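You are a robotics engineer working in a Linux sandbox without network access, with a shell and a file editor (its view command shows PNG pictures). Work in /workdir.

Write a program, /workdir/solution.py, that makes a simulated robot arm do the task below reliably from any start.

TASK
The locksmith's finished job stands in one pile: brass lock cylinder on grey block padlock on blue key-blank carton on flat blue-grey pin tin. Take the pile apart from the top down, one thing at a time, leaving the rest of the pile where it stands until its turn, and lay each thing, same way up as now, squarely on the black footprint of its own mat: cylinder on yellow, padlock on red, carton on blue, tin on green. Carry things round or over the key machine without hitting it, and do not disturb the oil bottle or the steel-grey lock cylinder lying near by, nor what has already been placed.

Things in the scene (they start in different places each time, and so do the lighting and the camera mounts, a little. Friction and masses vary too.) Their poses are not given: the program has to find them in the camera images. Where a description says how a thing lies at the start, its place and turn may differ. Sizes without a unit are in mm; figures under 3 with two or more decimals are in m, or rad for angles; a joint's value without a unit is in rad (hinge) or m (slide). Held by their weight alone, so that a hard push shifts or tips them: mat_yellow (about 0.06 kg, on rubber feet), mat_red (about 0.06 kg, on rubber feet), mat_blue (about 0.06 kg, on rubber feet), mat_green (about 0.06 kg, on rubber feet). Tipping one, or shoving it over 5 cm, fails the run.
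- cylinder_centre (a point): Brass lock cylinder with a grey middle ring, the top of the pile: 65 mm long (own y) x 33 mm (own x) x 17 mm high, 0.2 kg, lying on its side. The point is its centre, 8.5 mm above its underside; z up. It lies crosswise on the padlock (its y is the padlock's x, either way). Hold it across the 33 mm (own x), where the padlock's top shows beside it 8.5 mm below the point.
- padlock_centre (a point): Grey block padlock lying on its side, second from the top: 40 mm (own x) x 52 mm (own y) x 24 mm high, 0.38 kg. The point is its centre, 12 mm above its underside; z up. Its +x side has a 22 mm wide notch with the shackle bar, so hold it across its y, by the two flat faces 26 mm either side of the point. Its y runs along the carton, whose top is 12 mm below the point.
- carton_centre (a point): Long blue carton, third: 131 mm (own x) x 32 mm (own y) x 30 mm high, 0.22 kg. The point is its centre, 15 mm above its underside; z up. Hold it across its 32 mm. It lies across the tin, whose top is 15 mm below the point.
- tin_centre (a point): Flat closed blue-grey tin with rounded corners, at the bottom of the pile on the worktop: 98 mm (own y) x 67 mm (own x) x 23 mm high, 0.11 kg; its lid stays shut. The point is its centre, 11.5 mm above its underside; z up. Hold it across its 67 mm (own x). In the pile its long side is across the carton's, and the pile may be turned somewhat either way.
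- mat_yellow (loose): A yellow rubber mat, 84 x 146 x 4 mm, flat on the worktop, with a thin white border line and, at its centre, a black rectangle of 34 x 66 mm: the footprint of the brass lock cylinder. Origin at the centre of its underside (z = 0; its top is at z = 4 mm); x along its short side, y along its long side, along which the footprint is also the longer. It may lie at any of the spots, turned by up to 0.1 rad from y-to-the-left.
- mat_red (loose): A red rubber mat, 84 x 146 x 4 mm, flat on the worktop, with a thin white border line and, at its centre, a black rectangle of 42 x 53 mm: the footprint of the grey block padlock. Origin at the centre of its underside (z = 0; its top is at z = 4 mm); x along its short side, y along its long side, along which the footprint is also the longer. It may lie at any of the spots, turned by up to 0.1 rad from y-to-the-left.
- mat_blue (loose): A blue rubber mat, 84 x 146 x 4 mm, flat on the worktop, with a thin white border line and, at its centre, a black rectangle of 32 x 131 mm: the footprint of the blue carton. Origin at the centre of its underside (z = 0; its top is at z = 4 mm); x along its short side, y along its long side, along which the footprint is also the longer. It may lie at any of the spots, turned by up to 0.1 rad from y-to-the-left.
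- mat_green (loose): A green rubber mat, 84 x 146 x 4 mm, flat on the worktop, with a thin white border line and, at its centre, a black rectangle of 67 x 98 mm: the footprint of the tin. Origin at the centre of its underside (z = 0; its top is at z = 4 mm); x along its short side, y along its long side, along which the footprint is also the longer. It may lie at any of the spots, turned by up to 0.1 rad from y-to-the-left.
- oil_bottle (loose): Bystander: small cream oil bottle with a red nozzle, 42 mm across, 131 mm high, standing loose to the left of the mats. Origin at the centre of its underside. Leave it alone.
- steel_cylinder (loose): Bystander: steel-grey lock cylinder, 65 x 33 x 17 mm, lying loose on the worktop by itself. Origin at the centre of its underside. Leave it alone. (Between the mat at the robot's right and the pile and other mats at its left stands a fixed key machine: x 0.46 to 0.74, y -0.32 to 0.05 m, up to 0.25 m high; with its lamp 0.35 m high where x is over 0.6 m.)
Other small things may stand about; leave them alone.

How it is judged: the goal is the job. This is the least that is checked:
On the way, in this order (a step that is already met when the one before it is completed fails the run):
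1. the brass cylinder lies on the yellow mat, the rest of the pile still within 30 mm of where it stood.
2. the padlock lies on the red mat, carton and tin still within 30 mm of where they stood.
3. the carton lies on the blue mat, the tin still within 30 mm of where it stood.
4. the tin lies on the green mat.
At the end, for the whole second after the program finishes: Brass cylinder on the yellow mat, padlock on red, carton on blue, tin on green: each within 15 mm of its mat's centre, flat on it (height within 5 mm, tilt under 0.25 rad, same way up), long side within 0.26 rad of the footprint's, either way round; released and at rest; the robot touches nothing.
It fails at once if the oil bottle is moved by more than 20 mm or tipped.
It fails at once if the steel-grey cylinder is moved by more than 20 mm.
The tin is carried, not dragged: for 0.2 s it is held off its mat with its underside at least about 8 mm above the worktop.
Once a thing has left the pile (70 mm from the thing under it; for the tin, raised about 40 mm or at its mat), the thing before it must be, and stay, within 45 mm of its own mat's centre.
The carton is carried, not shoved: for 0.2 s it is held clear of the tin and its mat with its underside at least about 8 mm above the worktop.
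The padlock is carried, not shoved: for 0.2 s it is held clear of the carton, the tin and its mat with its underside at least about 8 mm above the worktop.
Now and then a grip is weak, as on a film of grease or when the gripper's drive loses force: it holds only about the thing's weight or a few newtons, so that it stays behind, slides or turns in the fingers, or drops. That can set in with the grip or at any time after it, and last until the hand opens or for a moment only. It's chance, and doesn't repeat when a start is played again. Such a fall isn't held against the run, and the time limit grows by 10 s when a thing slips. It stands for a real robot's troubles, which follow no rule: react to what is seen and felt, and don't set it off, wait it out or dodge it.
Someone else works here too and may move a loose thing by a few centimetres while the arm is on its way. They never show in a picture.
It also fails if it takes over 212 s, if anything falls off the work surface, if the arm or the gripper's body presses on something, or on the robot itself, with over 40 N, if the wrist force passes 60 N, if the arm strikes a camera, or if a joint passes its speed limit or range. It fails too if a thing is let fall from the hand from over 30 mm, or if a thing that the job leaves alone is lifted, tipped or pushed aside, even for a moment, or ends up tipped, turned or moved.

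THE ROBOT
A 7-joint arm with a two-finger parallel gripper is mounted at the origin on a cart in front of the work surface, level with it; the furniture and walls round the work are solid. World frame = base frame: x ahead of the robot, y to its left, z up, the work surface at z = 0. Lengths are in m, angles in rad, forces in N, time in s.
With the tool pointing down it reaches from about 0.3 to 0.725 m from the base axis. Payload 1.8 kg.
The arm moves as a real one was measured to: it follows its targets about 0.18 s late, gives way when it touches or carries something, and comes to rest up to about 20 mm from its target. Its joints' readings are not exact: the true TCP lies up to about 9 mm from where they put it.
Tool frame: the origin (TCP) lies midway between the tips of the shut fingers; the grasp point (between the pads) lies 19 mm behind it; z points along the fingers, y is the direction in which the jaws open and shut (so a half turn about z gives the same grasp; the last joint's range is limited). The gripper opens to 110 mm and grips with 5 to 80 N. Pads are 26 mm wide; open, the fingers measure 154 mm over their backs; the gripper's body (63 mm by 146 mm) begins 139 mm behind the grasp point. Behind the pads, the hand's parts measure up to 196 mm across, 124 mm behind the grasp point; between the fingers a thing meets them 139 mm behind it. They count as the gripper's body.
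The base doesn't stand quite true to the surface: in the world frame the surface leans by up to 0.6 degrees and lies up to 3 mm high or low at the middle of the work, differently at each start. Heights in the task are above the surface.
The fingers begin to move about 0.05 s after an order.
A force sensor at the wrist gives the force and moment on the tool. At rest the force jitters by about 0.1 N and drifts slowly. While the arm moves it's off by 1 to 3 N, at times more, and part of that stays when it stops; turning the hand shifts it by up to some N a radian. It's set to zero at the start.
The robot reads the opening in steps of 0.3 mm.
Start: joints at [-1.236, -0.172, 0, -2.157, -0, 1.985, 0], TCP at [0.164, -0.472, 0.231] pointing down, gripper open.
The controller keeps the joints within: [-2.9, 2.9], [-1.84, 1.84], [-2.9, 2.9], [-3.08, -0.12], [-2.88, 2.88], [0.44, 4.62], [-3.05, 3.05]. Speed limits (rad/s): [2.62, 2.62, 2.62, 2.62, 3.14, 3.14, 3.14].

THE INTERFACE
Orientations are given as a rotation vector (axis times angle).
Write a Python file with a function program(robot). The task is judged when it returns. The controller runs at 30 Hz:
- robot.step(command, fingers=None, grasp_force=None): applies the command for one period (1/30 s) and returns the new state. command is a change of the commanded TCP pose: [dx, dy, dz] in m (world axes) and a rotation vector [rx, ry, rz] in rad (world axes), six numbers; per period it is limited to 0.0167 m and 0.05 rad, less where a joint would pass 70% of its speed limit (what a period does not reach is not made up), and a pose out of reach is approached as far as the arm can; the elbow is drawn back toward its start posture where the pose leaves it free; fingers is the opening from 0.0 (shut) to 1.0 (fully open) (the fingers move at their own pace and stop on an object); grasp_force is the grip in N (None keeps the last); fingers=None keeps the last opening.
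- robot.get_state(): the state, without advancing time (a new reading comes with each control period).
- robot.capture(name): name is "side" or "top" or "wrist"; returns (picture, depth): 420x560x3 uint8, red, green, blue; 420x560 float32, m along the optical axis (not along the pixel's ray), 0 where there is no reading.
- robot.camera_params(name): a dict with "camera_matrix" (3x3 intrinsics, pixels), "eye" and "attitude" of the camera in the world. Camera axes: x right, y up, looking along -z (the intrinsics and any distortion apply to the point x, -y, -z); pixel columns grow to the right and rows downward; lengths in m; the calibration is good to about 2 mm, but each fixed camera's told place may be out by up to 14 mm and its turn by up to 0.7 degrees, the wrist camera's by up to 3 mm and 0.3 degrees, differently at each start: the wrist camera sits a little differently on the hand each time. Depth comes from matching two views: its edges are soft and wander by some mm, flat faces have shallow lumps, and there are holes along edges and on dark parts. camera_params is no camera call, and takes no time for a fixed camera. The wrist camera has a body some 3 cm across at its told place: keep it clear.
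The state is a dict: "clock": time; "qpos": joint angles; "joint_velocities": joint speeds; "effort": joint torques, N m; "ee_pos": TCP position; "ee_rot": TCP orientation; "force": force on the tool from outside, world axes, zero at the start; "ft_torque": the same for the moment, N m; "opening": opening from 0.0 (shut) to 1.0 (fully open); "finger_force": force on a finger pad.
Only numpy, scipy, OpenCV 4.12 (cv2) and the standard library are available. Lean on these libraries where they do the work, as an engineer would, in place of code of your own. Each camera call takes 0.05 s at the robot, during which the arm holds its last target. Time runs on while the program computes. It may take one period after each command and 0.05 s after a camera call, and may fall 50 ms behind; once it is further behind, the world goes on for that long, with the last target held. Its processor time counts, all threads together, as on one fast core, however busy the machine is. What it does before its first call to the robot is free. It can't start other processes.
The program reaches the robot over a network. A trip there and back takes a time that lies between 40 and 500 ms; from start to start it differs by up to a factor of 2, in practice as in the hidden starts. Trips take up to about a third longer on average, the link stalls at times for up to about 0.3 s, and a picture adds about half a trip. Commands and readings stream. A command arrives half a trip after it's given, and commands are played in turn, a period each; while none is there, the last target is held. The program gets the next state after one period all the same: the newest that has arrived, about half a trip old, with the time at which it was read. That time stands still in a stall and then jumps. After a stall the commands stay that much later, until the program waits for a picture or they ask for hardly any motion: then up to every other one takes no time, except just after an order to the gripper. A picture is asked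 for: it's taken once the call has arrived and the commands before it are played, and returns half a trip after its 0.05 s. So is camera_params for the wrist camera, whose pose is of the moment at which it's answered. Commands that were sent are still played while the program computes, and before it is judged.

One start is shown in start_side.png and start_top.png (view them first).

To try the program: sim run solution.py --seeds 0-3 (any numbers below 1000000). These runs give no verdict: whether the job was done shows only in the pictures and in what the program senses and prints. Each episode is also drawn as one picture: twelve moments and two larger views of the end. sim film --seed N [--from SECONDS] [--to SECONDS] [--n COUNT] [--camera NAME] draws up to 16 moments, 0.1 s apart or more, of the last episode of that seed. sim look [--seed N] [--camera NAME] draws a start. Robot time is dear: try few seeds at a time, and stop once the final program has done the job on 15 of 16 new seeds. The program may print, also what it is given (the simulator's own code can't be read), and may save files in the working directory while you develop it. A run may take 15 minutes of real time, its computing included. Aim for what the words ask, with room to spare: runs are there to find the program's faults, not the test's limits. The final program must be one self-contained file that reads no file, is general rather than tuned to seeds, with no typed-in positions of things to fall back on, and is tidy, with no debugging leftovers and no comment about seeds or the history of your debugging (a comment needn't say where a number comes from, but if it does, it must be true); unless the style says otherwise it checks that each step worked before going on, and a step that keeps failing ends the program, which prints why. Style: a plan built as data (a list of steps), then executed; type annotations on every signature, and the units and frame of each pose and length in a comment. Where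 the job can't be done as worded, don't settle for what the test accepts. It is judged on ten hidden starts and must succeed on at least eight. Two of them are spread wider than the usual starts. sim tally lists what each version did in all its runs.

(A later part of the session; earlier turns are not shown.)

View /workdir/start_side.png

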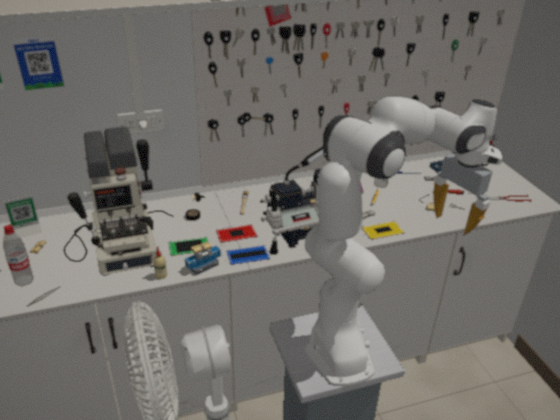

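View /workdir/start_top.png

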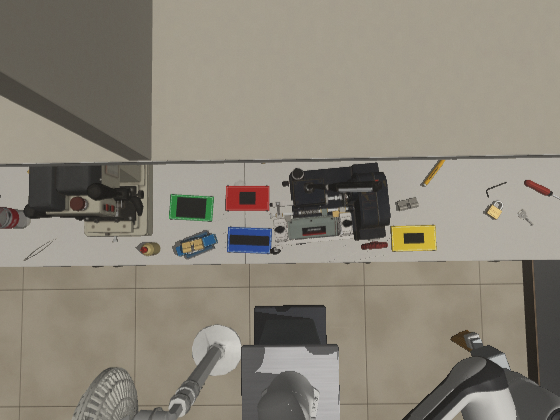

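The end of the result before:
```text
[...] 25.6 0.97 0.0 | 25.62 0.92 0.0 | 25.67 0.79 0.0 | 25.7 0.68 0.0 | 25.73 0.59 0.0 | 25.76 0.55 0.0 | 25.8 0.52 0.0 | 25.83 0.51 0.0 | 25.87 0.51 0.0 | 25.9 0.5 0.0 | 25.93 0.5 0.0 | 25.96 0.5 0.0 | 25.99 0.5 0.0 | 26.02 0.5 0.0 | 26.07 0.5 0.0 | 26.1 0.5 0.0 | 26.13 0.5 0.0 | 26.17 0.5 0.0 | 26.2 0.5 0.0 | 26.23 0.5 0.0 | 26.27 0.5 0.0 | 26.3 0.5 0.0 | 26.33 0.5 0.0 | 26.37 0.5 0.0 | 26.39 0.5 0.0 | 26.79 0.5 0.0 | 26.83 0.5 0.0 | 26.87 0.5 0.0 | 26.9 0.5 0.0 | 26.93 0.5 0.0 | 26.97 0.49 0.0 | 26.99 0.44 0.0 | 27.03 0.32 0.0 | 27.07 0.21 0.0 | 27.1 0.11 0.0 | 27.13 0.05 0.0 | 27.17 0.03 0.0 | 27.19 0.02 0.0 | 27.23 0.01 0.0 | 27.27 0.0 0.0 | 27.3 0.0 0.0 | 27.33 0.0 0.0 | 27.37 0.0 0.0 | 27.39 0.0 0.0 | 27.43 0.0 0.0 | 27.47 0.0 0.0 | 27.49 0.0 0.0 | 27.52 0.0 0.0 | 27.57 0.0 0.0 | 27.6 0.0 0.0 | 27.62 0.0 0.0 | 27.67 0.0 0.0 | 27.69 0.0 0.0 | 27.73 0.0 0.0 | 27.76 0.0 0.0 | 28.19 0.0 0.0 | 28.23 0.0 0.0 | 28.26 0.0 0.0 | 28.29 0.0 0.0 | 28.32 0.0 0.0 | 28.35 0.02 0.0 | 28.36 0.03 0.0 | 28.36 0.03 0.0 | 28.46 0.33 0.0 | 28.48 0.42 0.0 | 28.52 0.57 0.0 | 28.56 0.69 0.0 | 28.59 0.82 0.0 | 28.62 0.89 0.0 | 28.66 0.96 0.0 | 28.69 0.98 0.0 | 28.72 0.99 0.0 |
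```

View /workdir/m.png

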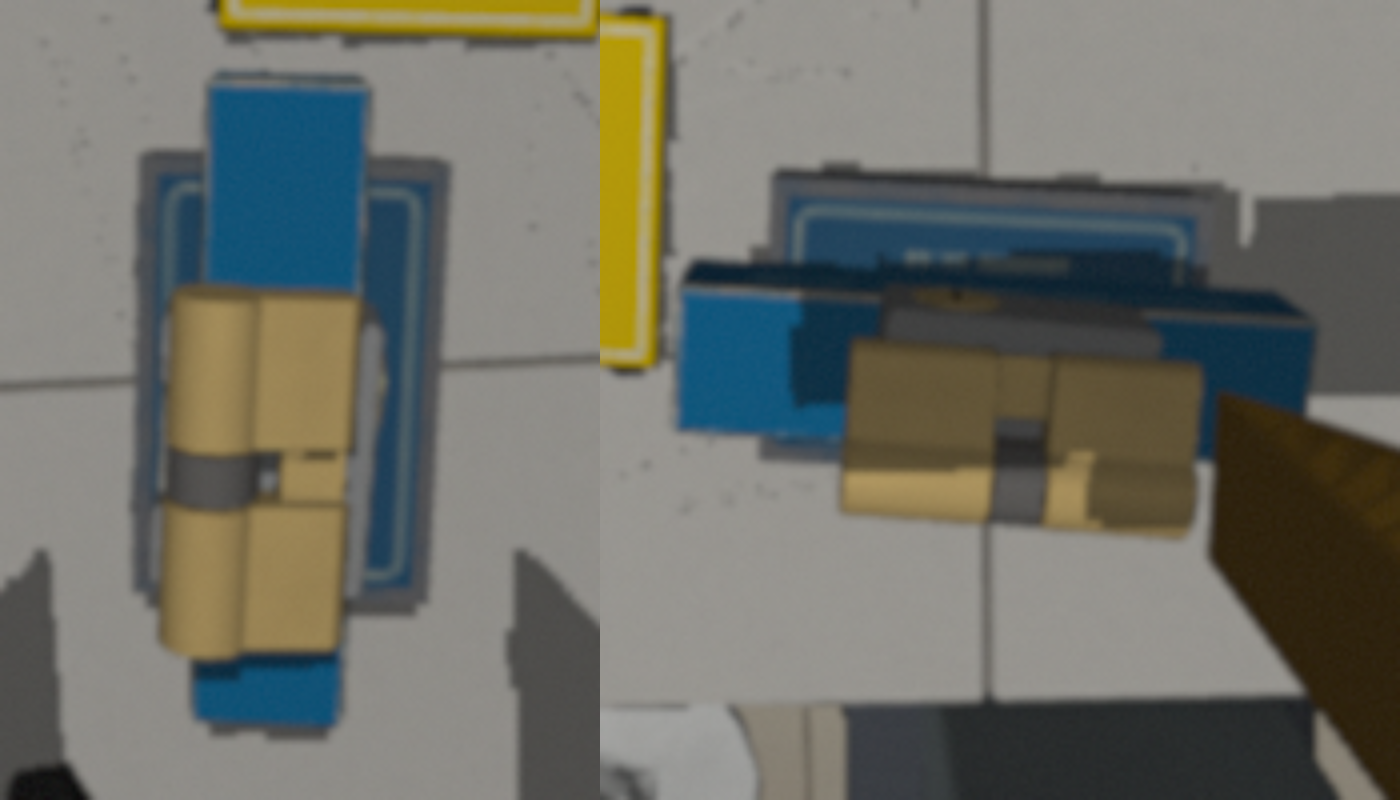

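```bash
cd /workdir; cat > solution.py <<'E'
"""Take the locksmith's pile apart and lay each thing on the footprint of its own mat.

The top camera gives rough places; every grasp and every laying is measured with the wrist camera.
Lengths are in m, angles in rad, forces in N, times in s. Poses are in the world (base) frame unless
a comment says "tool frame". A yaw is a turn about world z, counted from world x.
"""
from dataclasses import dataclass, field
from typing import Any, Callable, Iterator, Optional

import cv2
import numpy as np
from scipy.optimize import least_squares
from scipy.spatial.transform import Rotation

Array = np.ndarray

# ---------------------------------------------------------------- the job and the robot


@dataclass(frozen=True)
class Thing:
    name: str
    length: float                   # m, long side
    width: float                    # m, short side
    face: float                     # m, mean height of the top face above the underside
    level: float                    # m, height of the underside above the worktop in the pile
    grip_turn: float                # rad, from the long side to tool x in the usual grip
    tint: str                       # "brass", "grey" or "blue"
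    mat: str                        # colour of its mat
    footprint: tuple[float, float]  # m, long and short side of the mat's black rectangle


THINGS = (
    Thing("cylinder", 0.065, 0.033, 0.013, 0.077, 0.0, "brass", "yellow", (0.066, 0.034)),
    Thing("padlock", 0.052, 0.040, 0.024, 0.053, np.pi / 2, "grey", "red", (0.053, 0.042)),
    Thing("carton", 0.131, 0.032, 0.030, 0.023, 0.0, "blue", "blue", (0.131, 0.032)),
    Thing("tin", 0.098, 0.067, 0.023, 0.0, 0.0, "blue", "green", (0.098, 0.067)),
)
MAT_SIZE = (0.146, 0.084)  # m, long and short side
MAT_TOP = 0.004            # m above the worktop
MAT_HUES = {"yellow": (28, 10), "red": (0, 10), "blue": (112, 8), "green": (67, 16)}  # OpenCV hue, +-

MACHINE_Y = (-0.32, 0.05)  # m, world y covered by the fixed key machine, as the task gives it
CROSSING_X = 0.51          # m, world x of the TCP over the machine, short of its lamp
CROSSING_Z = 0.295         # m, world z of the TCP over the machine
TRAVEL_Z = 0.16            # m, world z of the TCP that clears the pile and the oil bottle
REACH = 0.78               # m from the base axis within which things are looked for

PERIOD = 1 / 30            # s
FULL_OPENING = 0.110       # m between the pads
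JAW_PLAY = 0.016           # m by which the open jaws are wider than the thing
TIP_GAP = 0.004            # m from a thing's underside up to the fingertips that hold it
HOVER = 0.018              # m between a held thing and its support when it is inspected
GRIP_FORCE = 40.0          # N
TOUCH_FORCE = 5.0          # N, rise of the upward force that means contact
BUMP_FORCE = 20.0          # N, change of force that stops a free move
LAID_OFFSET = 0.007        # m off the footprint's centre that still counts as squarely laid
LAID_TURN = 0.10           # rad off the footprint's long side, likewise
MAX_SETBACKS = 5           # per thing
TIME_LIMIT = 212.0         # s

UP = np.array([0.0, 0.0, 1.0])


class StepFailed(Exception):
    """A step's check did not hold; the message says why."""


# ---------------------------------------------------------------- geometry


@dataclass(frozen=True)
class Pose:
    """A frame in its parent frame. A thing's or mat's has x along its long side and z up."""
    pos: Array  # m
    rot: Rotation

    def __mul__(self, other: "Pose") -> "Pose":
        return Pose(self.pos + self.rot.apply(other.pos), self.rot * other.rot)

    def inv(self) -> "Pose":
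        return Pose(-self.rot.inv().apply(self.pos), self.rot.inv())

    def local(self, points: Array) -> Array:
        """Points (m, parent frame) expressed in this frame."""
        return (points - self.pos.astype(points.dtype)) @ self.rot.as_matrix().astype(points.dtype)

    def at_height(self, z: float) -> "Pose":
        return Pose(np.array([*self.pos[:2], z]), self.rot)

    def raised(self, rise: float) -> "Pose":
        return self.at_height(self.pos[2] + rise)

    @property
    def yaw(self) -> float:
        axis = self.rot.apply([1.0, 0.0, 0.0])
        return float(np.arctan2(axis[1], axis[0]))


def half_wrap(angle: float) -> float:
    """The angle (rad) between two undirected lines, in [-pi/2, pi/2)."""
    return (angle + np.pi / 2) % np.pi - np.pi / 2


def apart(a: Pose, b: Pose) -> float:
    """Distance (m) in the parent frame's xy plane."""
    return float(np.linalg.norm(a.pos[:2] - b.pos[:2]))


def flat_pose(pos: Array, yaw: float) -> Pose:
    return Pose(np.array(pos, float), Rotation.from_euler("z", yaw))


def hand_down(pos: Array, yaw: float) -> Pose:
    """TCP pose with the fingers down and tool x, the camera's side, along yaw."""
    return Pose(np.array(pos, float), Rotation.from_euler("xz", [np.pi, yaw]))


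def machine_side(y: float) -> int:
    """+1 if world y (m) is left of the key machine, -1 if right of it, 0 if over it."""
    return int(y > MACHINE_Y[1]) - int(y < MACHINE_Y[0])


def machine_gap(y: float) -> float:
    """Distance (m) from world y to the key machine's nearer side."""
    return max(y - MACHINE_Y[1], MACHINE_Y[0] - y)


def leaned(hand: Pose, opening: float) -> Pose:
    """An upright TCP pose, tipped just enough to keep the hand's wide part off the key machine."""
    half_span = max(0.073, 0.043 + opening / 2)  # m, along tool y, 0.15 m above the TCP
    extent = half_span * abs(np.cos(hand.yaw)) + 0.032 * abs(np.sin(hand.yaw))  # m, along world y
    lean = np.clip((extent + 0.006 - machine_gap(hand.pos[1])) / 0.15, 0.0, 0.14)
    return Pose(hand.pos, Rotation.from_euler("x", -machine_side(hand.pos[1]) * lean) * hand.rot)


def fit_plane(points: Array, bands: tuple[float, ...]) -> Array:
    """(a, b, c) of z = a x + b y + c through the points (m), dropping outliers band by band (m)."""
    design = np.c_[points[:, :2], np.ones(len(points))]
    plane = np.array([0.0, 0.0, np.median(points[:, 2])])
    for band in bands:
        keep = np.abs(design @ plane - points[:, 2]) < band
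        if keep.sum() >= 10:
            plane = np.linalg.lstsq(design[keep], points[keep, 2], rcond=None)[0]
    return plane


def plane_z(plane: Array, points: Array) -> Array:
    """World z (m) of the plane at the points' x and y."""
    a, b, c = plane.tolist()
    return a * points[..., 0] + b * points[..., 1] + c


def outline_distance(points: Array, place: Array, size: Array) -> Array:
    """Signed distance (m) of xy points from a rectangle at place (x, y, yaw) of size (long, short)."""
    cos, sin = np.cos(place[2]), np.sin(place[2])
    local = (points - place[:2]) @ np.array([[cos, -sin], [sin, cos]])
    return np.max(np.abs(local) - np.asarray(size) / 2, axis=1)


def bounding_rectangle(points: Array) -> Array:
    """(x, y, yaw of the long side, long, short) of the least rectangle round xy points (m)."""
    (x, y), (a, b), degrees = cv2.minAreaRect(np.float32(points[:, :2] * 1e3))
    yaw = np.radians(degrees) + (np.pi / 2 if a < b else 0.0)
    return np.array([x / 1e3, y / 1e3, yaw, max(a, b) / 1e3, min(a, b) / 1e3])


# ---------------------------------------------------------------- seeing


def morph(mask: Array, operation: int, size: int) -> Array:
    return cv2.morphologyEx(mask.astype(np.uint8), operation, np.ones((size, size), np.uint8)) > 0


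def blobs(mask: Array, least_pixels: int) -> Iterator[Array]:
    count, labels, stats, _ = cv2.connectedComponentsWithStats(mask.astype(np.uint8), connectivity=4)
    return (labels == k for k in range(1, count) if stats[k, cv2.CC_STAT_AREA] >= least_pixels)


def rim(mask: Array) -> Array:
    """The mask's edge pixels, without those at the picture's border."""
    return mask & ~morph(mask, cv2.MORPH_ERODE, 3)


class View:
    """One picture as world points, with heights above the worktop and colours balanced on it."""

    def __init__(self, picture: Array, depth: Array, intrinsics: Array, camera: Pose,
                 hand: Pose, opening: float) -> None:
        rows, cols = np.indices(depth.shape, dtype=np.float32)
        (fx, _, cx), (_, fy, cy), _ = intrinsics.tolist()
        rays = np.dstack([(cols - cx) / fx, (cy - rows) / fy, -np.ones_like(rows)])
        self.hand = hand
        self.eye = camera.pos.astype(np.float32)                   # m, world
        self.rays = rays @ camera.rot.as_matrix().T.astype(np.float32)
        depth = cv2.medianBlur(depth.astype(np.float32), 3)
        self.points = self.eye + self.rays * depth[..., None]      # m, world

        x, y, z = np.moveaxis(hand.local(self.points), -1, 0)      # m, tool frame
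        fingers = (np.abs(x) < 0.018) & (np.abs(y) > opening / 2 - 0.002) & (z < 0.002)
        fingers &= np.abs(y) < opening / 2 + 0.008 - 0.5 * z
        body = (np.abs(x) < 0.05) & (np.abs(y) < 0.11) & (z < -0.06)
        self.on_hand = (depth > 0) & (fingers | body)
        self.valid = (depth > 0) & ~self.on_hand

        sparse = np.s_[::4, ::4]
        level = self.valid[sparse] & (np.abs(self.points[sparse][..., 2]) < 0.04)
        points, colours = self.points[sparse][level], picture[sparse][level].astype(np.float32)
        pale = (colours.min(axis=1) > 0.6 * colours.max(axis=1)) & (colours.min(axis=1) > 45)
        if pale.sum() < 50:
            raise StepFailed("the worktop is not in the picture")
        self.worktop = fit_plane(points[pale], (0.02, 0.008, 0.004, 0.003))
        self.height = self.points[..., 2] - plane_z(self.worktop, self.points)  # m above the worktop
        white = np.percentile(colours[pale], 70, axis=0)
        self.hsv = cv2.cvtColor(cv2.transform(picture, np.diag(170 / white)), cv2.COLOR_RGB2HSV)

    def coloured(self, hue: int, spread: int, saturation: int) -> Array:
        off = np.abs((self.hsv[..., 0].astype(np.int16) - hue + 90) % 180 - 90)
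        return (off <= spread) & (self.hsv[..., 1] >= saturation) & (self.hsv[..., 2] >= 35)

    def tinted(self, tint: str) -> Array:
        if tint == "grey":
            return (self.hsv[..., 1] < 60) & (self.hsv[..., 2] >= 45)
        return self.coloured(21, 12, 60) if tint == "brass" else self.coloured(103, 14, 70)

    def around(self, centre: Array, radius: float) -> Array:
        """Pixels whose points lie within radius (m) of centre (m, world) in x and y."""
        x, y = centre[:2].tolist()
        return self.valid & (np.hypot(self.points[..., 0] - x, self.points[..., 1] - y) < radius)

    def on_mat_plane(self, mask: Array) -> Array:
        """Where the masked pixels' rays meet the plane of the mats' tops (m, world)."""
        rays = self.rays[mask]
        drop = plane_z(self.worktop, self.eye) + MAT_TOP - self.eye[2]
        return self.eye + rays * (drop / (rays[:, 2] - rays[:, :2] @ self.worktop[:2]))[:, None]

    def facing_up(self) -> Array:
        smooth = cv2.GaussianBlur(self.points, (5, 5), 1.2)
        normals = np.cross(cv2.Sobel(smooth, -1, 1, 0), cv2.Sobel(smooth, -1, 0, 1))
        upward = np.abs(normals[..., 2]) > 0.65 * np.linalg.norm(normals, axis=2)
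        return upward & morph(self.valid, cv2.MORPH_ERODE, 3)


def rough_mat(top: View, colour: str) -> Pose:
    """The mat's pose, good to a few cm: the most mat-sized flat patch of its colour."""
    mask = top.coloured(*MAT_HUES[colour], 100) & (np.abs(top.height) < 0.018)
    mask = morph(mask & top.around(np.zeros(2), REACH + 0.08), cv2.MORPH_CLOSE, 3)
    patches = [bounding_rectangle(top.on_mat_plane(blob)) for blob in blobs(mask, 80)]
    if not patches:
        raise StepFailed(f"the top camera shows no {colour} mat")
    x, y, yaw, _, _ = min(patches, key=lambda patch: np.abs(patch[3:] - MAT_SIZE).sum())
    return flat_pose([x, y, MAT_TOP], yaw)


def rough_pile(top: View) -> Pose:
    """The pose of the pile's top, good to a few cm: the bluest lump of the pile's height and size."""
    summit = THINGS[0].level + THINGS[0].face  # m above the worktop
    blue = top.tinted("blue")
    raised = morph(top.around(np.zeros(2), REACH + 0.05) & (top.height > 0.035), cv2.MORPH_OPEN, 3)
    raised &= morph(blue & raised, cv2.MORPH_DILATE, 25) & (top.height < summit + 0.025)
    lump = max(blobs(raised, 100), key=lambda blob: (blob & blue).sum(), default=None)
    if lump is None:
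        raise StepFailed("the top camera shows no pile")
    x, y, yaw, _, _ = bounding_rectangle(top.points[lump & (blue | top.tinted("brass"))])
    return flat_pose([x, y, summit], yaw)


def find_mat(view: View, thing: Thing, guess: Pose) -> Optional[Pose]:
    """Pose of the top of the thing's mat, from the unhidden parts of its outline and footprint."""
    hidden = morph(view.on_hand | (view.valid & (view.height > 0.012)), cv2.MORPH_DILATE, 9)
    paint = morph(view.coloured(*MAT_HUES[thing.mat], 110) & ~hidden, cv2.MORPH_OPEN, 2)
    paint = morph(paint, cv2.MORPH_CLOSE, 7)
    edge = view.on_mat_plane(rim(paint) & ~morph(hidden, cv2.MORPH_DILATE, 7))[:, :2]
    edge = edge[np.linalg.norm(edge - guess.pos[:2], axis=1) < 0.15]
    if len(edge) < 100:
        return None
    edge = edge[::1 + len(edge) // 300]

    def misfit(place: Array) -> Array:
        outer, inner = (outline_distance(edge, place, size) for size in (MAT_SIZE, thing.footprint))
        return np.where(np.abs(outer) < np.abs(inner), outer, inner)

    def refined(place: Array) -> Any:
        coarse = least_squares(misfit, place, loss="soft_l1", f_scale=0.004, x_scale=[1, 1, 20], max_nfev=15)
        return least_squares(misfit, coarse.x, loss="cauchy", f_scale=0.0015, x_scale=[1, 1, 20], max_nfev=15)

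    starts = (np.r_[guess.pos[:2], guess.yaw], np.r_[bounding_rectangle(edge)[:2], guess.yaw])
    fit = min(map(refined, starts), key=lambda result: result.cost)
    if np.mean(np.abs(misfit(fit.x)) < 0.004) < 0.7:
        return None
    return flat_pose([*fit.x[:2], plane_z(view.worktop, fit.x) + MAT_TOP], fit.x[2])


def measure_face(view: View, patch: Array, thing: Thing) -> Optional[tuple[float, Pose]]:
    """Grow an upward patch to a whole face; its size error (m) and pose if it fits the thing's top."""
    size = np.array([thing.length, thing.width])
    plane = fit_plane(view.points[patch][::3], (0.03, 0.006, 0.004))
    above = view.points[..., 2] - plane_z(plane, view.points)  # m above the face
    slab = morph(view.valid & (np.abs(above) < 0.006), cv2.MORPH_OPEN, 3)
    slab &= morph(patch, cv2.MORPH_DILATE, 61) & (view.height > 0.009)
    face = max(blobs(slab, 100), key=lambda blob: (blob & patch).sum(), default=None)
    if face is None:
        return None
    box = bounding_rectangle(view.points[face])
    edge = view.points[rim(morph(face, cv2.MORPH_CLOSE, 9)) & face & ~morph(view.on_hand, cv2.MORPH_DILATE, 9)]
    if len(edge) < 30 or np.abs(box[3:] - size).max() > 0.02:
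        return None

    def misfit(shape: Array) -> Array:
        return np.r_[outline_distance(edge[:, :2], shape[:3], shape[3:]), shape[3:] - size]

    box = least_squares(misfit, box, loss="cauchy", f_scale=0.001, x_scale=[1, 1, 30, 1, 1], max_nfev=25).x
    error = float(np.abs(box[3:] - size).max())
    if error > 0.007:
        return None
    along = np.array([np.cos(box[2]), np.sin(box[2])])
    rot, _ = Rotation.align_vectors([np.r_[-plane[:2], 1.0], np.r_[along, along @ plane[:2]]],
                                    [UP, [1.0, 0.0, 0.0]], weights=[np.inf, 1.0])
    return error, Pose(np.r_[box[:2], plane_z(plane, box)], rot)


def find_thing(view: View, thing: Thing, near: Array, radius: float) -> Optional[Pose]:
    """Pose of the centre of the thing's top face, looked for within radius (m) of near (m, world)."""
    tint = view.tinted(thing.tint)
    tops = view.facing_up() & (view.height > 0.009) & view.around(near, radius + thing.length / 2)
    patches = (patch for patch in blobs(tops, 120) if tint[patch].mean() > 0.45)
    faces = [face for patch in patches if (face := measure_face(view, patch, thing))]
    return min(faces, key=lambda face: face[0])[1] if faces else None


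def in_the_way(view: View, hand: Pose, opening: float) -> int:
    """How many seen points the hand, open by opening (m), would meet on coming down to this pose."""
    x, y, z = hand.local(view.points[morph(view.valid, cv2.MORPH_ERODE, 5)]).T  # m, tool frame
    beyond = np.abs(y) - opening / 2                                            # m outside the pads
    fingers = (np.abs(x) < 0.015) & (z < -0.002) & (beyond > -0.002) & (beyond < np.minimum(0.004 - 0.4 * z, 0.04))
    body = (np.abs(x) < 0.034) & (z < -0.14) & ((beyond < 0.044) | (np.abs(y) < 0.074))
    return int(np.sum(fingers | body))


# ---------------------------------------------------------------- moving


class Arm:
    """Smooth TCP moves, with an integral trim for the arm's sag and friction."""

    def __init__(self, robot: Any) -> None:
        self.robot = robot
        camera = robot.camera_params("wrist")
        self.state = robot.get_state()
        self.intrinsics = np.asarray(camera["camera_matrix"])
        self.mount = self.pose.inv() * camera_pose(camera)  # wrist camera, tool frame
        self.goal = self.pose                   # where the TCP should be
        self.sent = self.pose                   # the controller's target
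        self.trim = np.zeros(6)                 # m and rad, world axes, added to the goal
        self.jaws = FULL_OPENING                # m, ordered opening
        self.gripped: Optional[float] = None    # m, width of what is held

    @property
    def pose(self) -> Pose:
        return Pose(np.array(self.state["ee_pos"]), Rotation.from_rotvec(np.array(self.state["ee_rot"])))

    @property
    def opening(self) -> float:
        """Measured gap (m) between the pads."""
        return self.state["opening"] * FULL_OPENING

    @property
    def force(self) -> Array:
        return np.array(self.state["force"])

    def error(self) -> Array:
        """Goal less measured pose: m and rad, world axes."""
        pose = self.pose
        return np.r_[self.goal.pos - pose.pos, (self.goal.rot * pose.rot.inv()).as_rotvec()]

    def tick(self, trimmed: tuple[int, ...] = ()) -> None:
        """One control period toward the goal, integrating the error of the given pose components."""
        axes = list(trimmed)
        limit = np.array([0.03] * 3 + [0.06] * 3)
        self.trim[axes] += 1.8 * PERIOD * self.error()[axes]
        self.trim = np.clip(self.trim, -limit, limit)
        shift = self.goal.pos + self.trim[:3] - self.sent.pos
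        turn = (Rotation.from_rotvec(self.trim[3:]) * self.goal.rot * self.sent.rot.inv()).as_rotvec()
        shift /= max(1.0, np.linalg.norm(shift) / 0.0165)
        turn /= max(1.0, np.linalg.norm(turn) / 0.049)
        self.state = self.robot.step(np.r_[shift, turn], self.jaws / FULL_OPENING, GRIP_FORCE)
        self.sent = Pose(self.sent.pos + shift, Rotation.from_rotvec(turn) * self.sent.rot)

    def wait(self, seconds: float) -> None:
        for _ in range(round(seconds / PERIOD)):
            self.tick()

    def check_grip(self) -> None:
        if self.gripped is not None and self.opening < self.gripped - 0.012:
            self.gripped = None
            raise StepFailed("it slipped out of the fingers")

    def move(self, *waypoints: Pose, speed: float = 0.28) -> None:
        """Go through the waypoints at a mean speed (m/s), rounding the corners slightly."""
        origin, legs, end = self.goal, [], 0.0
        for a, b in zip((origin, *waypoints), waypoints):
            shift, turn = b.pos - a.pos, (b.rot * a.rot.inv()).as_rotvec()
            spin = b.yaw - a.yaw  # rad; the wrist never turns through yaw = pi
            tilt = (Rotation.from_euler("z", -spin) * b.rot * a.rot.inv()).as_rotvec()
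            length, angle = np.linalg.norm(shift), max(abs(spin), np.linalg.norm(turn))
            if length > 1e-4 or angle > 1e-3:
                duration = max(length / speed, angle / 0.9, np.sqrt(4 * length), np.sqrt(angle), 0.3)
                begin = max(0.0, end - 0.15)
                legs.append((begin, duration, shift, spin, tilt))
                end = begin + duration
        resting = self.force
        for now in np.arange(1, np.ceil(end / PERIOD) + 1) * PERIOD:
            pos, rot = origin.pos, origin.rot
            for begin, duration, shift, spin, tilt in legs:
                share = (1 - np.cos(np.pi * np.clip((now - begin) / duration, 0, 1))) / 2
                pos = pos + share * shift
                rot = Rotation.from_rotvec(share * spin * UP) * Rotation.from_rotvec(share * tilt) * rot
            self.goal = Pose(pos, rot)
            self.tick()
            self.check_grip()
            if min(np.linalg.norm(self.force - resting), np.linalg.norm(self.force)) > BUMP_FORCE:
                self.goal = Pose(self.pose.pos + 0.01 * self.force / np.linalg.norm(self.force), self.pose.rot)
                self.wait(0.6)
                raise StepFailed("the hand bumped into something")

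    def settle(self, tolerance: float, patience: float = 2.0) -> None:
        """Trim until the TCP rests within tolerance (m) of the goal, for at most patience (s)."""
        self.wait(0.3)
        calm = 0
        for _ in range(round(patience / PERIOD)):
            self.check_grip()
            error = self.error()
            close = np.linalg.norm(error[:3]) < tolerance and np.linalg.norm(error[3:]) < 12 * tolerance
            calm = calm + 1 if close else 0
            if calm >= 3:
                return
            self.tick((0, 1, 2, 3, 4, 5))

    def lower(self, z: float) -> bool:
        """Go straight down, slowly at the end, until the TCP is at world z (m) or touches; True on touch."""
        forces = [self.force[2]]
        while self.pose.pos[2] > z + 0.001 and self.goal.pos[2] > z - 0.015:
            remaining = self.goal.pos[2] - z
            self.goal = self.goal.raised(-np.clip(3.0 * remaining, 0.006, 0.06) * PERIOD)
            self.tick((0, 1, 3, 4, 5))
            self.check_grip()
            forces.append(self.force[2])
            if forces[-1] - np.median(forces[-45:]) > TOUCH_FORCE:
                self.goal = self.goal.at_height(max(self.goal.pos[2], self.pose.pos[2] - 0.003))
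                return True
        return False

    def slide_jaws(self, opening: float) -> None:
        """Move the fingers gently to an opening (m)."""
        start = self.opening
        for self.jaws in np.linspace(start, opening, 2 + int(abs(opening - start) / (0.05 * PERIOD)))[1:]:
            self.jaws = float(np.clip(self.jaws, 0.0, FULL_OPENING))
            self.tick()

    def grip(self, width: float) -> None:
        """Close on a thing of this width (m)."""
        self.slide_jaws(width - 0.006)
        self.jaws = 0.0
        self.wait(0.3)
        for _ in range(20):
            if self.state["finger_force"] > 0.7 * GRIP_FORCE:
                break
            self.tick()
        self.gripped = self.opening

    def release(self) -> None:
        self.gripped = None
        self.slide_jaws(self.opening + JAW_PLAY)
        self.wait(0.25)

    def look(self) -> View:
        """A wrist picture, taken once the arm is still."""
        for _ in range(30):
            if np.abs(self.state["joint_velocities"]).max() < 0.02:
                break
            self.tick()
        picture, depth = self.robot.capture("wrist")
        self.tick()
        return View(picture, depth, self.intrinsics, self.pose * self.mount, self.pose, self.opening)

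    def look_from_top(self) -> View:
        camera = self.robot.camera_params("top")
        picture, depth = self.robot.capture("top")
        return View(picture, depth, np.asarray(camera["camera_matrix"]), camera_pose(camera),
                    self.pose, self.opening)


def camera_pose(params: dict[str, Any]) -> Pose:
    return Pose(np.array(params["eye"]), Rotation.from_rotvec(np.array(params["attitude"])))


def route(start: Pose, goal: Pose, height: float) -> list[Pose]:
    """TCP waypoints: up to world z = height (m) or over the key machine, across, and down to the goal."""
    sides = machine_side(start.pos[1]), machine_side(goal.pos[1])
    if apart(start, goal) < 0.06 and abs(goal.yaw - start.yaw) < 0.6:
        height = max(start.pos[2], goal.pos[2])
        return [start.at_height(height), goal.at_height(height), goal]

    def stood_off(end: Pose, side: int, z: float) -> Pose:
        """An upright pose near this end with room to turn beside the machine."""
        y = end.pos[1] + side * max(0.0, 0.115 - machine_gap(end.pos[1]))
        return hand_down([end.pos[0], y, z], end.yaw)

    def gate(end: Pose, side: int) -> Pose:
        """Where the crossing of the machine begins or ends."""
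        x = CROSSING_X if side else min(end.pos[0], CROSSING_X)
        return hand_down([x, stood_off(end, side, 0.0).pos[1], CROSSING_Z], end.yaw)

    if sides[0] * sides[1] == 1:
        height = max(height, min(start.pos[2], goal.pos[2]))
        first, last = (end.at_height(max(height, end.pos[2])) for end in (start, goal))
        if abs(goal.yaw - start.yaw) < 0.6:
            return [first, last, goal]
        return [first, stood_off(start, sides[0], first.pos[2]), stood_off(goal, sides[1], last.pos[2]), last, goal]
    first, last = (end.at_height(max(height, end.pos[2]) if side else CROSSING_Z)
                   for end, side in zip((start, goal), sides))
    return [first, gate(start, sides[0]), gate(goal, sides[1]), last, goal]


# ---------------------------------------------------------------- what is known of the scene


@dataclass
class Job:
    arm: Arm
    mats: dict[Thing, Pose] = field(default_factory=dict)    # centre of each mat's top
    things: dict[Thing, Pose] = field(default_factory=dict)  # centre of each top face, as last known
    piled: list[Thing] = field(default_factory=lambda: list(THINGS))  # not yet gripped
    tall: Array = field(default_factory=lambda: np.empty((0, 3)))     # m, world, points on tall things
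    view: Optional[View] = None      # the picture in which the present thing was found
    in_hand: Optional[Pose] = None   # top face of the held thing, tool frame
    pick: Optional[Pose] = None      # TCP pose at which it was gripped

    def hand_yaw(self, pos: Array, line: float) -> float:
        """The yaw along a line (rad) at pos (m): in the wrist's range, roomy for the camera, least turn."""
        def cost(yaw: float) -> float:
            camera = (hand_down(pos, yaw) * self.arm.mount).pos
            high = self.tall[self.tall[:, 2] > 0.15, :2]
            room = np.linalg.norm(high - camera[:2], axis=1).min(initial=0.08)  # m
            return abs(yaw - self.arm.goal.yaw) - 500 * room

        bearing = np.arctan2(pos[1], pos[0])
        yaws = half_wrap(line) + np.array([-np.pi, 0.0, np.pi])
        return float(min(yaws[(np.abs(yaws - bearing) < 2.7) & (np.abs(yaws) < 2.4)], key=cost))

    def carry_height(self, start: Pose, goal: Pose) -> float:
        """World z (m) of the TCP that clears what stands along a path on one side of the key machine."""
        path = np.linspace(start.pos[:2], goal.pos[:2], 8)
        loose = self.tall[(self.tall[:, 1] > MACHINE_Y[1] + 0.04) | (self.tall[:, 1] < MACHINE_Y[0] - 0.04)]
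        if np.linalg.norm(loose[:, None, :2] - path, axis=2).min(initial=1.0) < 0.11:
            return TRAVEL_Z
        return 0.03 + max([0.035] + [thing.level + thing.face for thing in self.piled])

    def look_at(self, target: Pose, thing: Thing) -> View:
        """Bring the empty hand over a top face's pose, turned for the usual grip, and take a picture."""
        arm, opening = self.arm, min(FULL_OPENING, grip_width(thing, thing.grip_turn) + 0.04)
        yaw = self.hand_yaw(target.pos, target.yaw + thing.grip_turn)
        z = max(target.pos[2] + 0.05, 0.11) if machine_side(target.pos[1]) else CROSSING_Z
        above = leaned(hand_down(target.pos, yaw), opening).at_height(z)
        arm.move(*route(arm.goal, above, max(0.11, self.carry_height(arm.goal, above))))
        arm.jaws = opening
        arm.settle(0.008)
        return arm.look()

    def see_in_hand(self, view: View, thing: Thing) -> float:
        """Measure how the thing sits in the fingers; how far (m) it has moved there since last known."""
        seen = find_thing(view, thing, view.hand.pos, 0.04)
        if seen is None:
            return 0.0
        now = view.hand.inv() * seen
        moved = float(np.linalg.norm((now.pos - self.in_hand.pos)[[0, 2]]))
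        self.in_hand = now
        return moved

    def laying_pose(self, thing: Thing) -> Pose:
        """The TCP pose at which the held thing rests on its footprint."""
        mat = self.mats[thing]
        yaw = self.hand_yaw(mat.pos, mat.yaw + np.pi / 2 * round(self.in_hand.yaw / (np.pi / 2)))
        rot = leaned(hand_down(mat.pos, yaw), self.arm.opening + JAW_PLAY).rot
        underside = np.array([self.in_hand.pos[0], 0.0, self.in_hand.pos[2] + thing.face])  # m, tool frame
        return Pose(mat.pos - rot.apply(underside), rot)

    def set_down(self, z: float) -> None:
        """Lower the held thing until it rests, expected with the TCP at world z (m), and let go."""
        self.arm.lower(z - 0.004)
        self.arm.release()


def grip_width(thing: Thing, turn: float) -> float:
    """The thing's size (m) between the pads when tool x is turned 0 or pi/2 from its long side."""
    return thing.length if turn else thing.width


# ---------------------------------------------------------------- the steps


def survey(job: Job, _: Optional[Thing]) -> None:
    """Find the mats, the pile and the tall things roughly, from above."""
    top = job.arm.look_from_top()
    pile = rough_pile(top)
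    for thing in THINGS:
        job.mats[thing] = rough_mat(top, thing.mat)
        job.things[thing] = pile.at_height(thing.level + thing.face)
    tall = top.valid & (top.height > 0.06) & (top.height < 0.6) & ~top.around(pile.pos, 0.075)
    steep = cv2.morphologyEx(top.height, cv2.MORPH_GRADIENT, np.ones((3, 3), np.uint8)) > 0.05
    job.tall = top.points[morph(tall & ~steep, cv2.MORPH_OPEN, 2)]


def locate(job: Job, thing: Thing) -> None:
    """Measure the thing from close by, searching along the worktop if it is not where it was."""
    arm, guess = job.arm, job.things[thing]
    view = job.look_at(guess, thing)
    seen = find_thing(view, thing, guess.pos, 0.15)
    lookouts = [guess.pos[1], job.mats[thing].pos[1], np.mean(MACHINE_Y), MACHINE_Y[1] + 0.12]  # m, world y
    while seen is None and lookouts:
        arm.move(*route(arm.goal, hand_down([CROSSING_X - 0.05, lookouts.pop(0), CROSSING_Z], 0.0), TRAVEL_Z))
        arm.jaws = FULL_OPENING
        arm.settle(0.02)
        view = arm.look()
        seen = find_thing(view, thing, np.zeros(2), REACH)
    if seen is not None and (apart(seen, view.hand) > 0.025 or view.hand.pos[2] > seen.pos[2] + 0.12):
        view = job.look_at(seen, thing)
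        seen = find_thing(view, thing, seen.pos, 0.05) or seen
    if seen is None:
        raise StepFailed("it is nowhere to be seen lying flat")
    job.view, job.things[thing] = view, seen
    if thing in job.piled:
        for lower in job.piled[1:]:
            job.things[lower] = flat_pose([*seen.pos[:2], lower.level + lower.face], seen.yaw)


def grasp(job: Job, thing: Thing) -> None:
    """Grip the thing by its middle; another grip is used only if something is in the fingers' way."""
    arm, top = job.arm, job.things[thing]
    options = []
    for turn in (thing.grip_turn, np.pi / 2 - thing.grip_turn):
        width = grip_width(thing, turn)
        opening = min(FULL_OPENING, width + JAW_PLAY)
        for share in (0.0, 0.2, -0.2) if width < opening else ():
            tips = top.pos + top.rot.apply([share * thing.length * (not turn), 0.0, 0.0]) + (TIP_GAP - thing.face) * UP
            hand = leaned(hand_down(tips, job.hand_yaw(tips, top.yaw + turn)), opening)
            options.append((hand, width, opening))
    if in_the_way(job.view, options[0][0], options[0][2]) > 40:
        options.sort(key=lambda option: in_the_way(job.view, option[0], option[2]) // 40)
    hand, width, arm.jaws = options[0]

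    arm.move(*route(arm.goal, hand.at_height(top.pos[2] + 0.02), arm.goal.pos[2]))
    arm.settle(0.002)
    again = find_thing(arm.look(), thing, top.pos, 0.06)
    if again is not None and apart(again, top) > 0.005:
        job.things[thing] = again
        raise StepFailed("it is no longer where it was measured")
    if arm.lower(hand.pos[2]):
        if arm.pose.pos[2] > hand.pos[2] + 0.4 * thing.face:
            raise StepFailed("the fingers met something on the way down")
        arm.move(arm.goal.raised(0.005))
    arm.grip(width)
    if abs(arm.gripped - width) > 0.004:
        found = arm.gripped
        arm.release()
        raise StepFailed(f"the fingers closed to {found * 1e3:.0f} mm instead of {width * 1e3:.0f} mm")
    job.pick, job.in_hand = arm.goal.at_height(arm.pose.pos[2]), arm.pose.inv() * (again or top)
    if thing in job.piled:
        job.piled.remove(thing)


def lift(job: Job, thing: Thing) -> None:
    """Raise the thing a little and see that it came along; if it slid, put it back."""
    arm = job.arm
    arm.move(job.pick.raised(HOVER + 0.004))
    arm.settle(0.01)
    slid = job.see_in_hand(arm.look(), thing)
    if slid > 0.005:
        job.set_down(job.pick.pos[2] + slid)
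        raise StepFailed(f"it slid {slid * 1e3:.0f} mm in the fingers")


def carry(job: Job, thing: Thing) -> None:
    """Take the thing to above its mat, and find the mat from there."""
    arm, rest = job.arm, job.laying_pose(thing)
    nearby = apart(arm.goal, rest) < 0.06
    above = rest.raised(HOVER if nearby else 0.055)
    arm.move(*route(arm.goal, above, 0.0 if nearby else job.carry_height(arm.goal, above)))
    arm.settle(0.01)


def align(job: Job, thing: Thing) -> None:
    """Hold the thing just over its footprint, measuring both in one picture until they agree."""
    arm = job.arm
    for _ in range(5):
        view = arm.look()
        job.see_in_hand(view, thing)
        mat = find_mat(view, thing, job.mats[thing])
        if mat is None:
            arm.move(arm.goal.raised(0.03))
            arm.settle(0.01)
            continue
        job.mats[thing] = mat
        hover = job.laying_pose(thing).raised(HOVER)
        agreed = np.linalg.norm(hover.pos - arm.goal.pos) < 0.004
        arm.move(*route(arm.goal, hover, 0.0) if apart(arm.goal, hover) > 0.01 else [hover])
        if agreed:
            return
        arm.settle(0.003)
    raise StepFailed(f"the {thing.mat} mat could not be pinned down")


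def lay(job: Job, thing: Thing) -> None:
    """Set the thing on its mat and open the fingers."""
    job.set_down(job.laying_pose(thing).pos[2])
    job.things[thing] = job.mats[thing].raised(thing.face)


def check(job: Job, thing: Thing) -> None:
    """See that the thing lies flat and square on its footprint."""
    view = job.look_at(job.things[thing], thing)
    seen = find_thing(view, thing, job.things[thing].pos, 0.08)
    mat = find_mat(view, thing, job.mats[thing])
    if seen is None or mat is None:
        raise StepFailed("it is not to be seen on its mat")
    job.things[thing], job.mats[thing] = seen, mat
    offset, turn = apart(seen, mat), abs(half_wrap(seen.yaw - mat.yaw))
    rise = seen.pos[2] - thing.face - mat.pos[2]  # m, underside above the mat
    report = f"{offset * 1e3:.1f} mm and {turn:.3f} rad off its footprint, {rise * 1e3:+.1f} mm in height"
    if offset > LAID_OFFSET or turn > LAID_TURN or abs(rise) > 0.005:
        raise StepFailed(f"it lies {report}")
    print(f"{job.arm.state['clock']:5.1f} s: the {thing.name} lies {report}")


def withdraw(job: Job, _: Optional[Thing]) -> None:
    """Leave the hand at rest, clear of everything."""
    job.arm.move(job.arm.goal.at_height(max(job.arm.goal.pos[2], TRAVEL_Z)))
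    job.arm.wait(0.3)


# ---------------------------------------------------------------- the plan


@dataclass(frozen=True)
class Step:
    action: Callable[[Job, Optional[Thing]], None]
    thing: Optional[Thing] = None

    def __str__(self) -> str:
        return self.action.__name__ + (f" {self.thing.name}" if self.thing else "")


def transfer(thing: Thing) -> list[Step]:
    return [Step(action, thing) for action in (locate, grasp, lift, carry, align, lay, check)]


def build_plan() -> list[Step]:
    plan = [Step(survey)]
    for thing in THINGS:
        plan += transfer(thing)
    return plan + [Step(check, thing) for thing in reversed(THINGS[:-1])] + [Step(withdraw)]


def recover(job: Job, failed: Step, rest: list[Step]) -> list[Step]:
    """The plan that follows a failed step."""
    arm, thing = job.arm, failed.thing
    if thing is None or arm.gripped is not None:
        return [failed] + rest
    if failed.action in (carry, align, lay):
        job.things[thing] = flat_pose([*arm.pose.pos[:2], thing.face], (arm.pose * job.in_hand).yaw)
    arm.wait(0.3)
    steps = transfer(thing)
    return steps + rest[len(steps) - 1 - steps.index(failed):]


def execute(job: Job, plan: list[Step]) -> None:
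    setbacks = dict.fromkeys((None, *THINGS), 0)
    while plan:
        step, *plan = plan
        try:
            step.action(job, step.thing)
        except StepFailed as failure:
            print(f"{job.arm.state['clock']:5.1f} s: {step} failed: {failure}")
            setbacks[step.thing] += 1
            if setbacks[step.thing] > MAX_SETBACKS:
                print(f"Stopped with the job unfinished: {step} keeps failing: {failure}")
                return
            plan = recover(job, step, plan)
    print("All four things lie on their mats.")


def program(robot: Any) -> None:
    cv2.setNumThreads(1)
    execute(Job(Arm(robot)), build_plan())
E
cat > t0.py <<'E'
from solution import *
import pickle,time
cv2.setNumThreads(1)
np.set_printoptions(precision=4,suppress=True,linewidth=220)
def mk(im,d,p,s): return View(im,d,p['camera_matrix'],camera_pose(p),Pose(s['ee_pos'],Rotation.from_rotvec(s['ee_rot'])),s['opening']*.11)
def f(p): return None if p is None else (p.pos,round(half_wrap(p.yaw-np.pi/2),3),p.rot.apply(UP)[:2])
o=pickle.load(open('d/e0.pkl','rb'));top=mk(*o['top'][0],o['top'][1],o['s'])
pile=rough_pile(top);print(f(pile));M={t:rough_mat(top,t.mat) for t in THINGS}
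for t in THINGS:print(t.mat,f(M[t]))
log,sh=pickle.load(open('d/e1.pkl','rb'))
for k,((im,d),p,s) in enumerate(sh):
    t0=time.process_time();v=mk(im,d,p,s);t1=time.process_time()
    c=find_thing(v,THINGS[0],pile.pos,.15);t2=time.process_time()
    print(k,f(c),c and c.pos[2]-plane_z(v.worktop,c.pos),round(t1-t0,3),round(t2-t1,3))
    for t in THINGS:
        t0=time.process_time();m=find_mat(v,t,M[t])
        if m:print('     ',t.mat,f(m)[:2],round(time.process_time()-t0,3))
        t0=time.process_time();x=find_thing(v,t,np.zeros(2),REACH)
        if x and t!=THINGS[0]:print('   FALSE',t.name,f(x),time.process_time()-t0)
E
python3 t0.py
```

```text
(array([0.5301, 0.1556, 0.09  ]), -0.086, array([0., 0.]))
yellow (array([0.5526, 0.3044, 0.004 ]), -0.089, array([0., 0.]))
red (array([ 0.5369, -0.452 ,  0.004 ]), -0.09, array([0., 0.]))
blue (array([0.6518, 0.1017, 0.004 ]), -0.073, array([0., 0.]))
green (array([0.6606, 0.2592, 0.004 ]), 0.025, array([0., 0.]))
0 None None 0.015 0.014
1 None None 0.012 0.011
      red (array([ 0.5325, -0.4724,  0.0052]), -0.024) 0.014
      blue (array([ 0.6577,  0.0815, -0.003 ]), -0.028) 0.016
      green (array([ 0.6322,  0.1265, -0.0037]), 0.075) 0.016
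2 (array([0.5168, 0.1353, 0.0894]), -0.073, array([ 0.3192, -0.0115])) 0.09168564219843069 0.011 0.019
      yellow (array([0.5338, 0.2848, 0.0002]), -0.051) 0.017
   FALSE padlock (array([ 0.5549, -0.184 ,  0.157 ]), -1.52, array([0.0168, 0.0043])) 0.11349733799999995
      blue (array([0.6412, 0.0876, 0.0036]), -0.043) 0.014
      green (array([0.6445, 0.2478, 0.0018]), 0.054) 0.014
3 (array([0.5272, 0.1341, 0.0909]), -0.064, array([ 0.2978, -0.0102])) 0.09127245490659194 0.011 0.017
      yellow (array([0.5478, 0.2875, 0.0026]), -0.048) 0.011
      blue (array([0.656 , 0.0863, 0.0062]), -0.025) 0.01
      green (array([0.6586, 0.2467, 0.0049]), 0.054) 0.015
4 (array([0.5249, 0.1369, 0.0913]), -0.078, array([ 0.2876, -0.0106])) 0.09161763215523239 0.01 0.019
      yellow (array([0.5449, 0.2911, 0.003 ]), -0.046) 0.011
      blue (array([0.6541, 0.0903, 0.0062]), -0.017) 0.011
      green (array([0.6559, 0.2499, 0.0051]), 0.072) 0.012
5 (array([0.5242, 0.1386, 0.0914]), -0.062, array([ 0.2861, -0.011 ])) 0.09164199639115372 0.011 0.018
      yellow (array([0.5608, 0.2843, 0.0035]), -0.038) 0.012
      blue (array([0.6528, 0.0921, 0.0062]), -0.019) 0.011
      green (array([0.6549, 0.2521, 0.0053]), 0.074) 0.01
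6 (array([0.5229, 0.1394, 0.0918]), -0.062, array([ 0.3126, -0.0085])) 0.09160281115193798 0.01 0.019
      yellow (array([0.5568, 0.2842, 0.0034]), -0.038) 0.01
      blue (array([0.6486, 0.094 , 0.0067]), -0.03) 0.011
      green (array([0.6503, 0.2527, 0.0052]), 0.069) 0.012
7 None None 0.011 0.023
      yellow (array([0.5568, 0.2842, 0.0034]), -0.04) 0.01
      blue (array([0.6486, 0.0936, 0.0067]), -0.028) 0.01
      green (array([0.6503, 0.2526, 0.0052]), 0.069) 0.012
8 (array([0.523 , 0.1395, 0.0916]), -0.06, array([ 0.288 , -0.0075])) 0.0913415745309868 0.01 0.02
      yellow (array([0.5569, 0.2841, 0.0034]), -0.037) 0.01
      blue (array([0.6486, 0.0937, 0.0067]), -0.029) 0.011
      green (array([0.6503, 0.2526, 0.0052]), 0.069) 0.012
9 (array([0.5258, 0.143 , 0.0923]), -0.057, array([ 0.2887, -0.0095])) 0.0916622782912677 0.012 0.017
      yellow (array([0.5598, 0.2904, 0.0041]), -0.044) 0.012
      blue (array([0.6515, 0.0988, 0.0067]), -0.028) 0.01
      green (array([0.6544, 0.259 , 0.0056]), 0.065) 0.01
10 None None 0.011 0.013
      yellow (array([0.5625, 0.2857, 0.0041]), -0.036) 0.011
      blue (array([0.6541, 0.0934, 0.007 ]), -0.032) 0.011
      green (array([0.6557, 0.2533, 0.0058]), 0.062) 0.013
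```

```bash
cd /workdir; python3 - <<'E'
s=open('solution.py').read()
s=s.replace("< 0.004) < 0.7:","< 0.004) < 0.7 or np.linalg.norm(fit.x[:2] - guess.pos[:2]) > 0.09:")
open('solution.py','w').write(s)
E
cat > tail.py <<'E'

_program=program
def program(robot):
    import pickle
    class L:
        log=[];shots=[];marks=[]
        def step(s,c,f=None,g=None):
            r=robot.step(c,f,g);s.log.append((c,f,r));return r
        def get_state(s):return robot.get_state()
        def camera_params(s,n):
            r=robot.camera_params(n);cams[n]=r;return r
        def capture(s,n):
            r=robot.capture(n);s.shots.append((n,r,len(s.log)));return r
    cams={};l=L();s0=robot.get_state()
    g=globals()
    def wrap(f):
        def w(job,t):
            l.marks.append((f.__name__,t and t.name,len(l.log)));f(job,t)
            if PROBE and f.__name__=='withdraw':
                a=job.arm;th=THINGS[2];v=job.look_at(job.things[th],th);p=find_thing(v,th,job.things[th].pos,.05)
                a.jaws=0.01;a.move(Pose(p.pos+.015*UP,a.goal.rot));a.settle(.003);n=len(l.log);a.lower(p.pos[2]-.01);a.wait(.3)
                print('probe mm',round((a.pose.pos[2]-p.pos[2])*1e3,1));f(job,t)
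        w.__name__=f.__name__;return w
    for n in 'survey locate grasp lift carry align lay check withdraw'.split(): g[n]=wrap(g[n])
    try:_program(l)
    finally:
        name='d/r%05d.pkl'%(int(abs(cams['top']['eye'][0])*1e7)%100000);print(name)
        pickle.dump((l.log,l.shots,l.marks,cams,s0),open(name,'wb'))
E
cat > dev.sh <<'E'
(cat solution.py; echo "PROBE=${PROBE:-0}"; cat tail.py) > dev.py; sim run dev.py --seeds $1
E
PROBE=1 bash dev.sh 2
```

```text
seed 2: ran (52.73 s)
  peaks (forces smoothed over 0.04 s; joint_speed as a share of its limit): {'wrist_N': 3.22, 'joint_speed': 0.5}; upsets: ['mat_yellow was moved 19 mm at 5.5 s']
  printed:
     13.6 s: grasp cylinder failed: the fingers closed to 29 mm instead of 33 mm
     21.8 s: grasp cylinder failed: the fingers closed to 29 mm instead of 33 mm
     29.0 s: grasp cylinder failed: the fingers closed to 29 mm instead of 33 mm
     36.4 s: grasp cylinder failed: the fingers closed to 25 mm instead of 33 mm
     43.8 s: grasp cylinder failed: the fingers closed to 25 mm instead of 33 mm
     51.3 s: grasp cylinder failed: the fingers closed to 25 mm instead of 33 mm
    Stopped with the job unfinished: grasp cylinder keeps failing: the fingers closed to 25 mm instead of 33 mm
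    d/r90110.pkl
seed 2 drawn, picture: /workdir/pics/film_3_2.png
1 run
```

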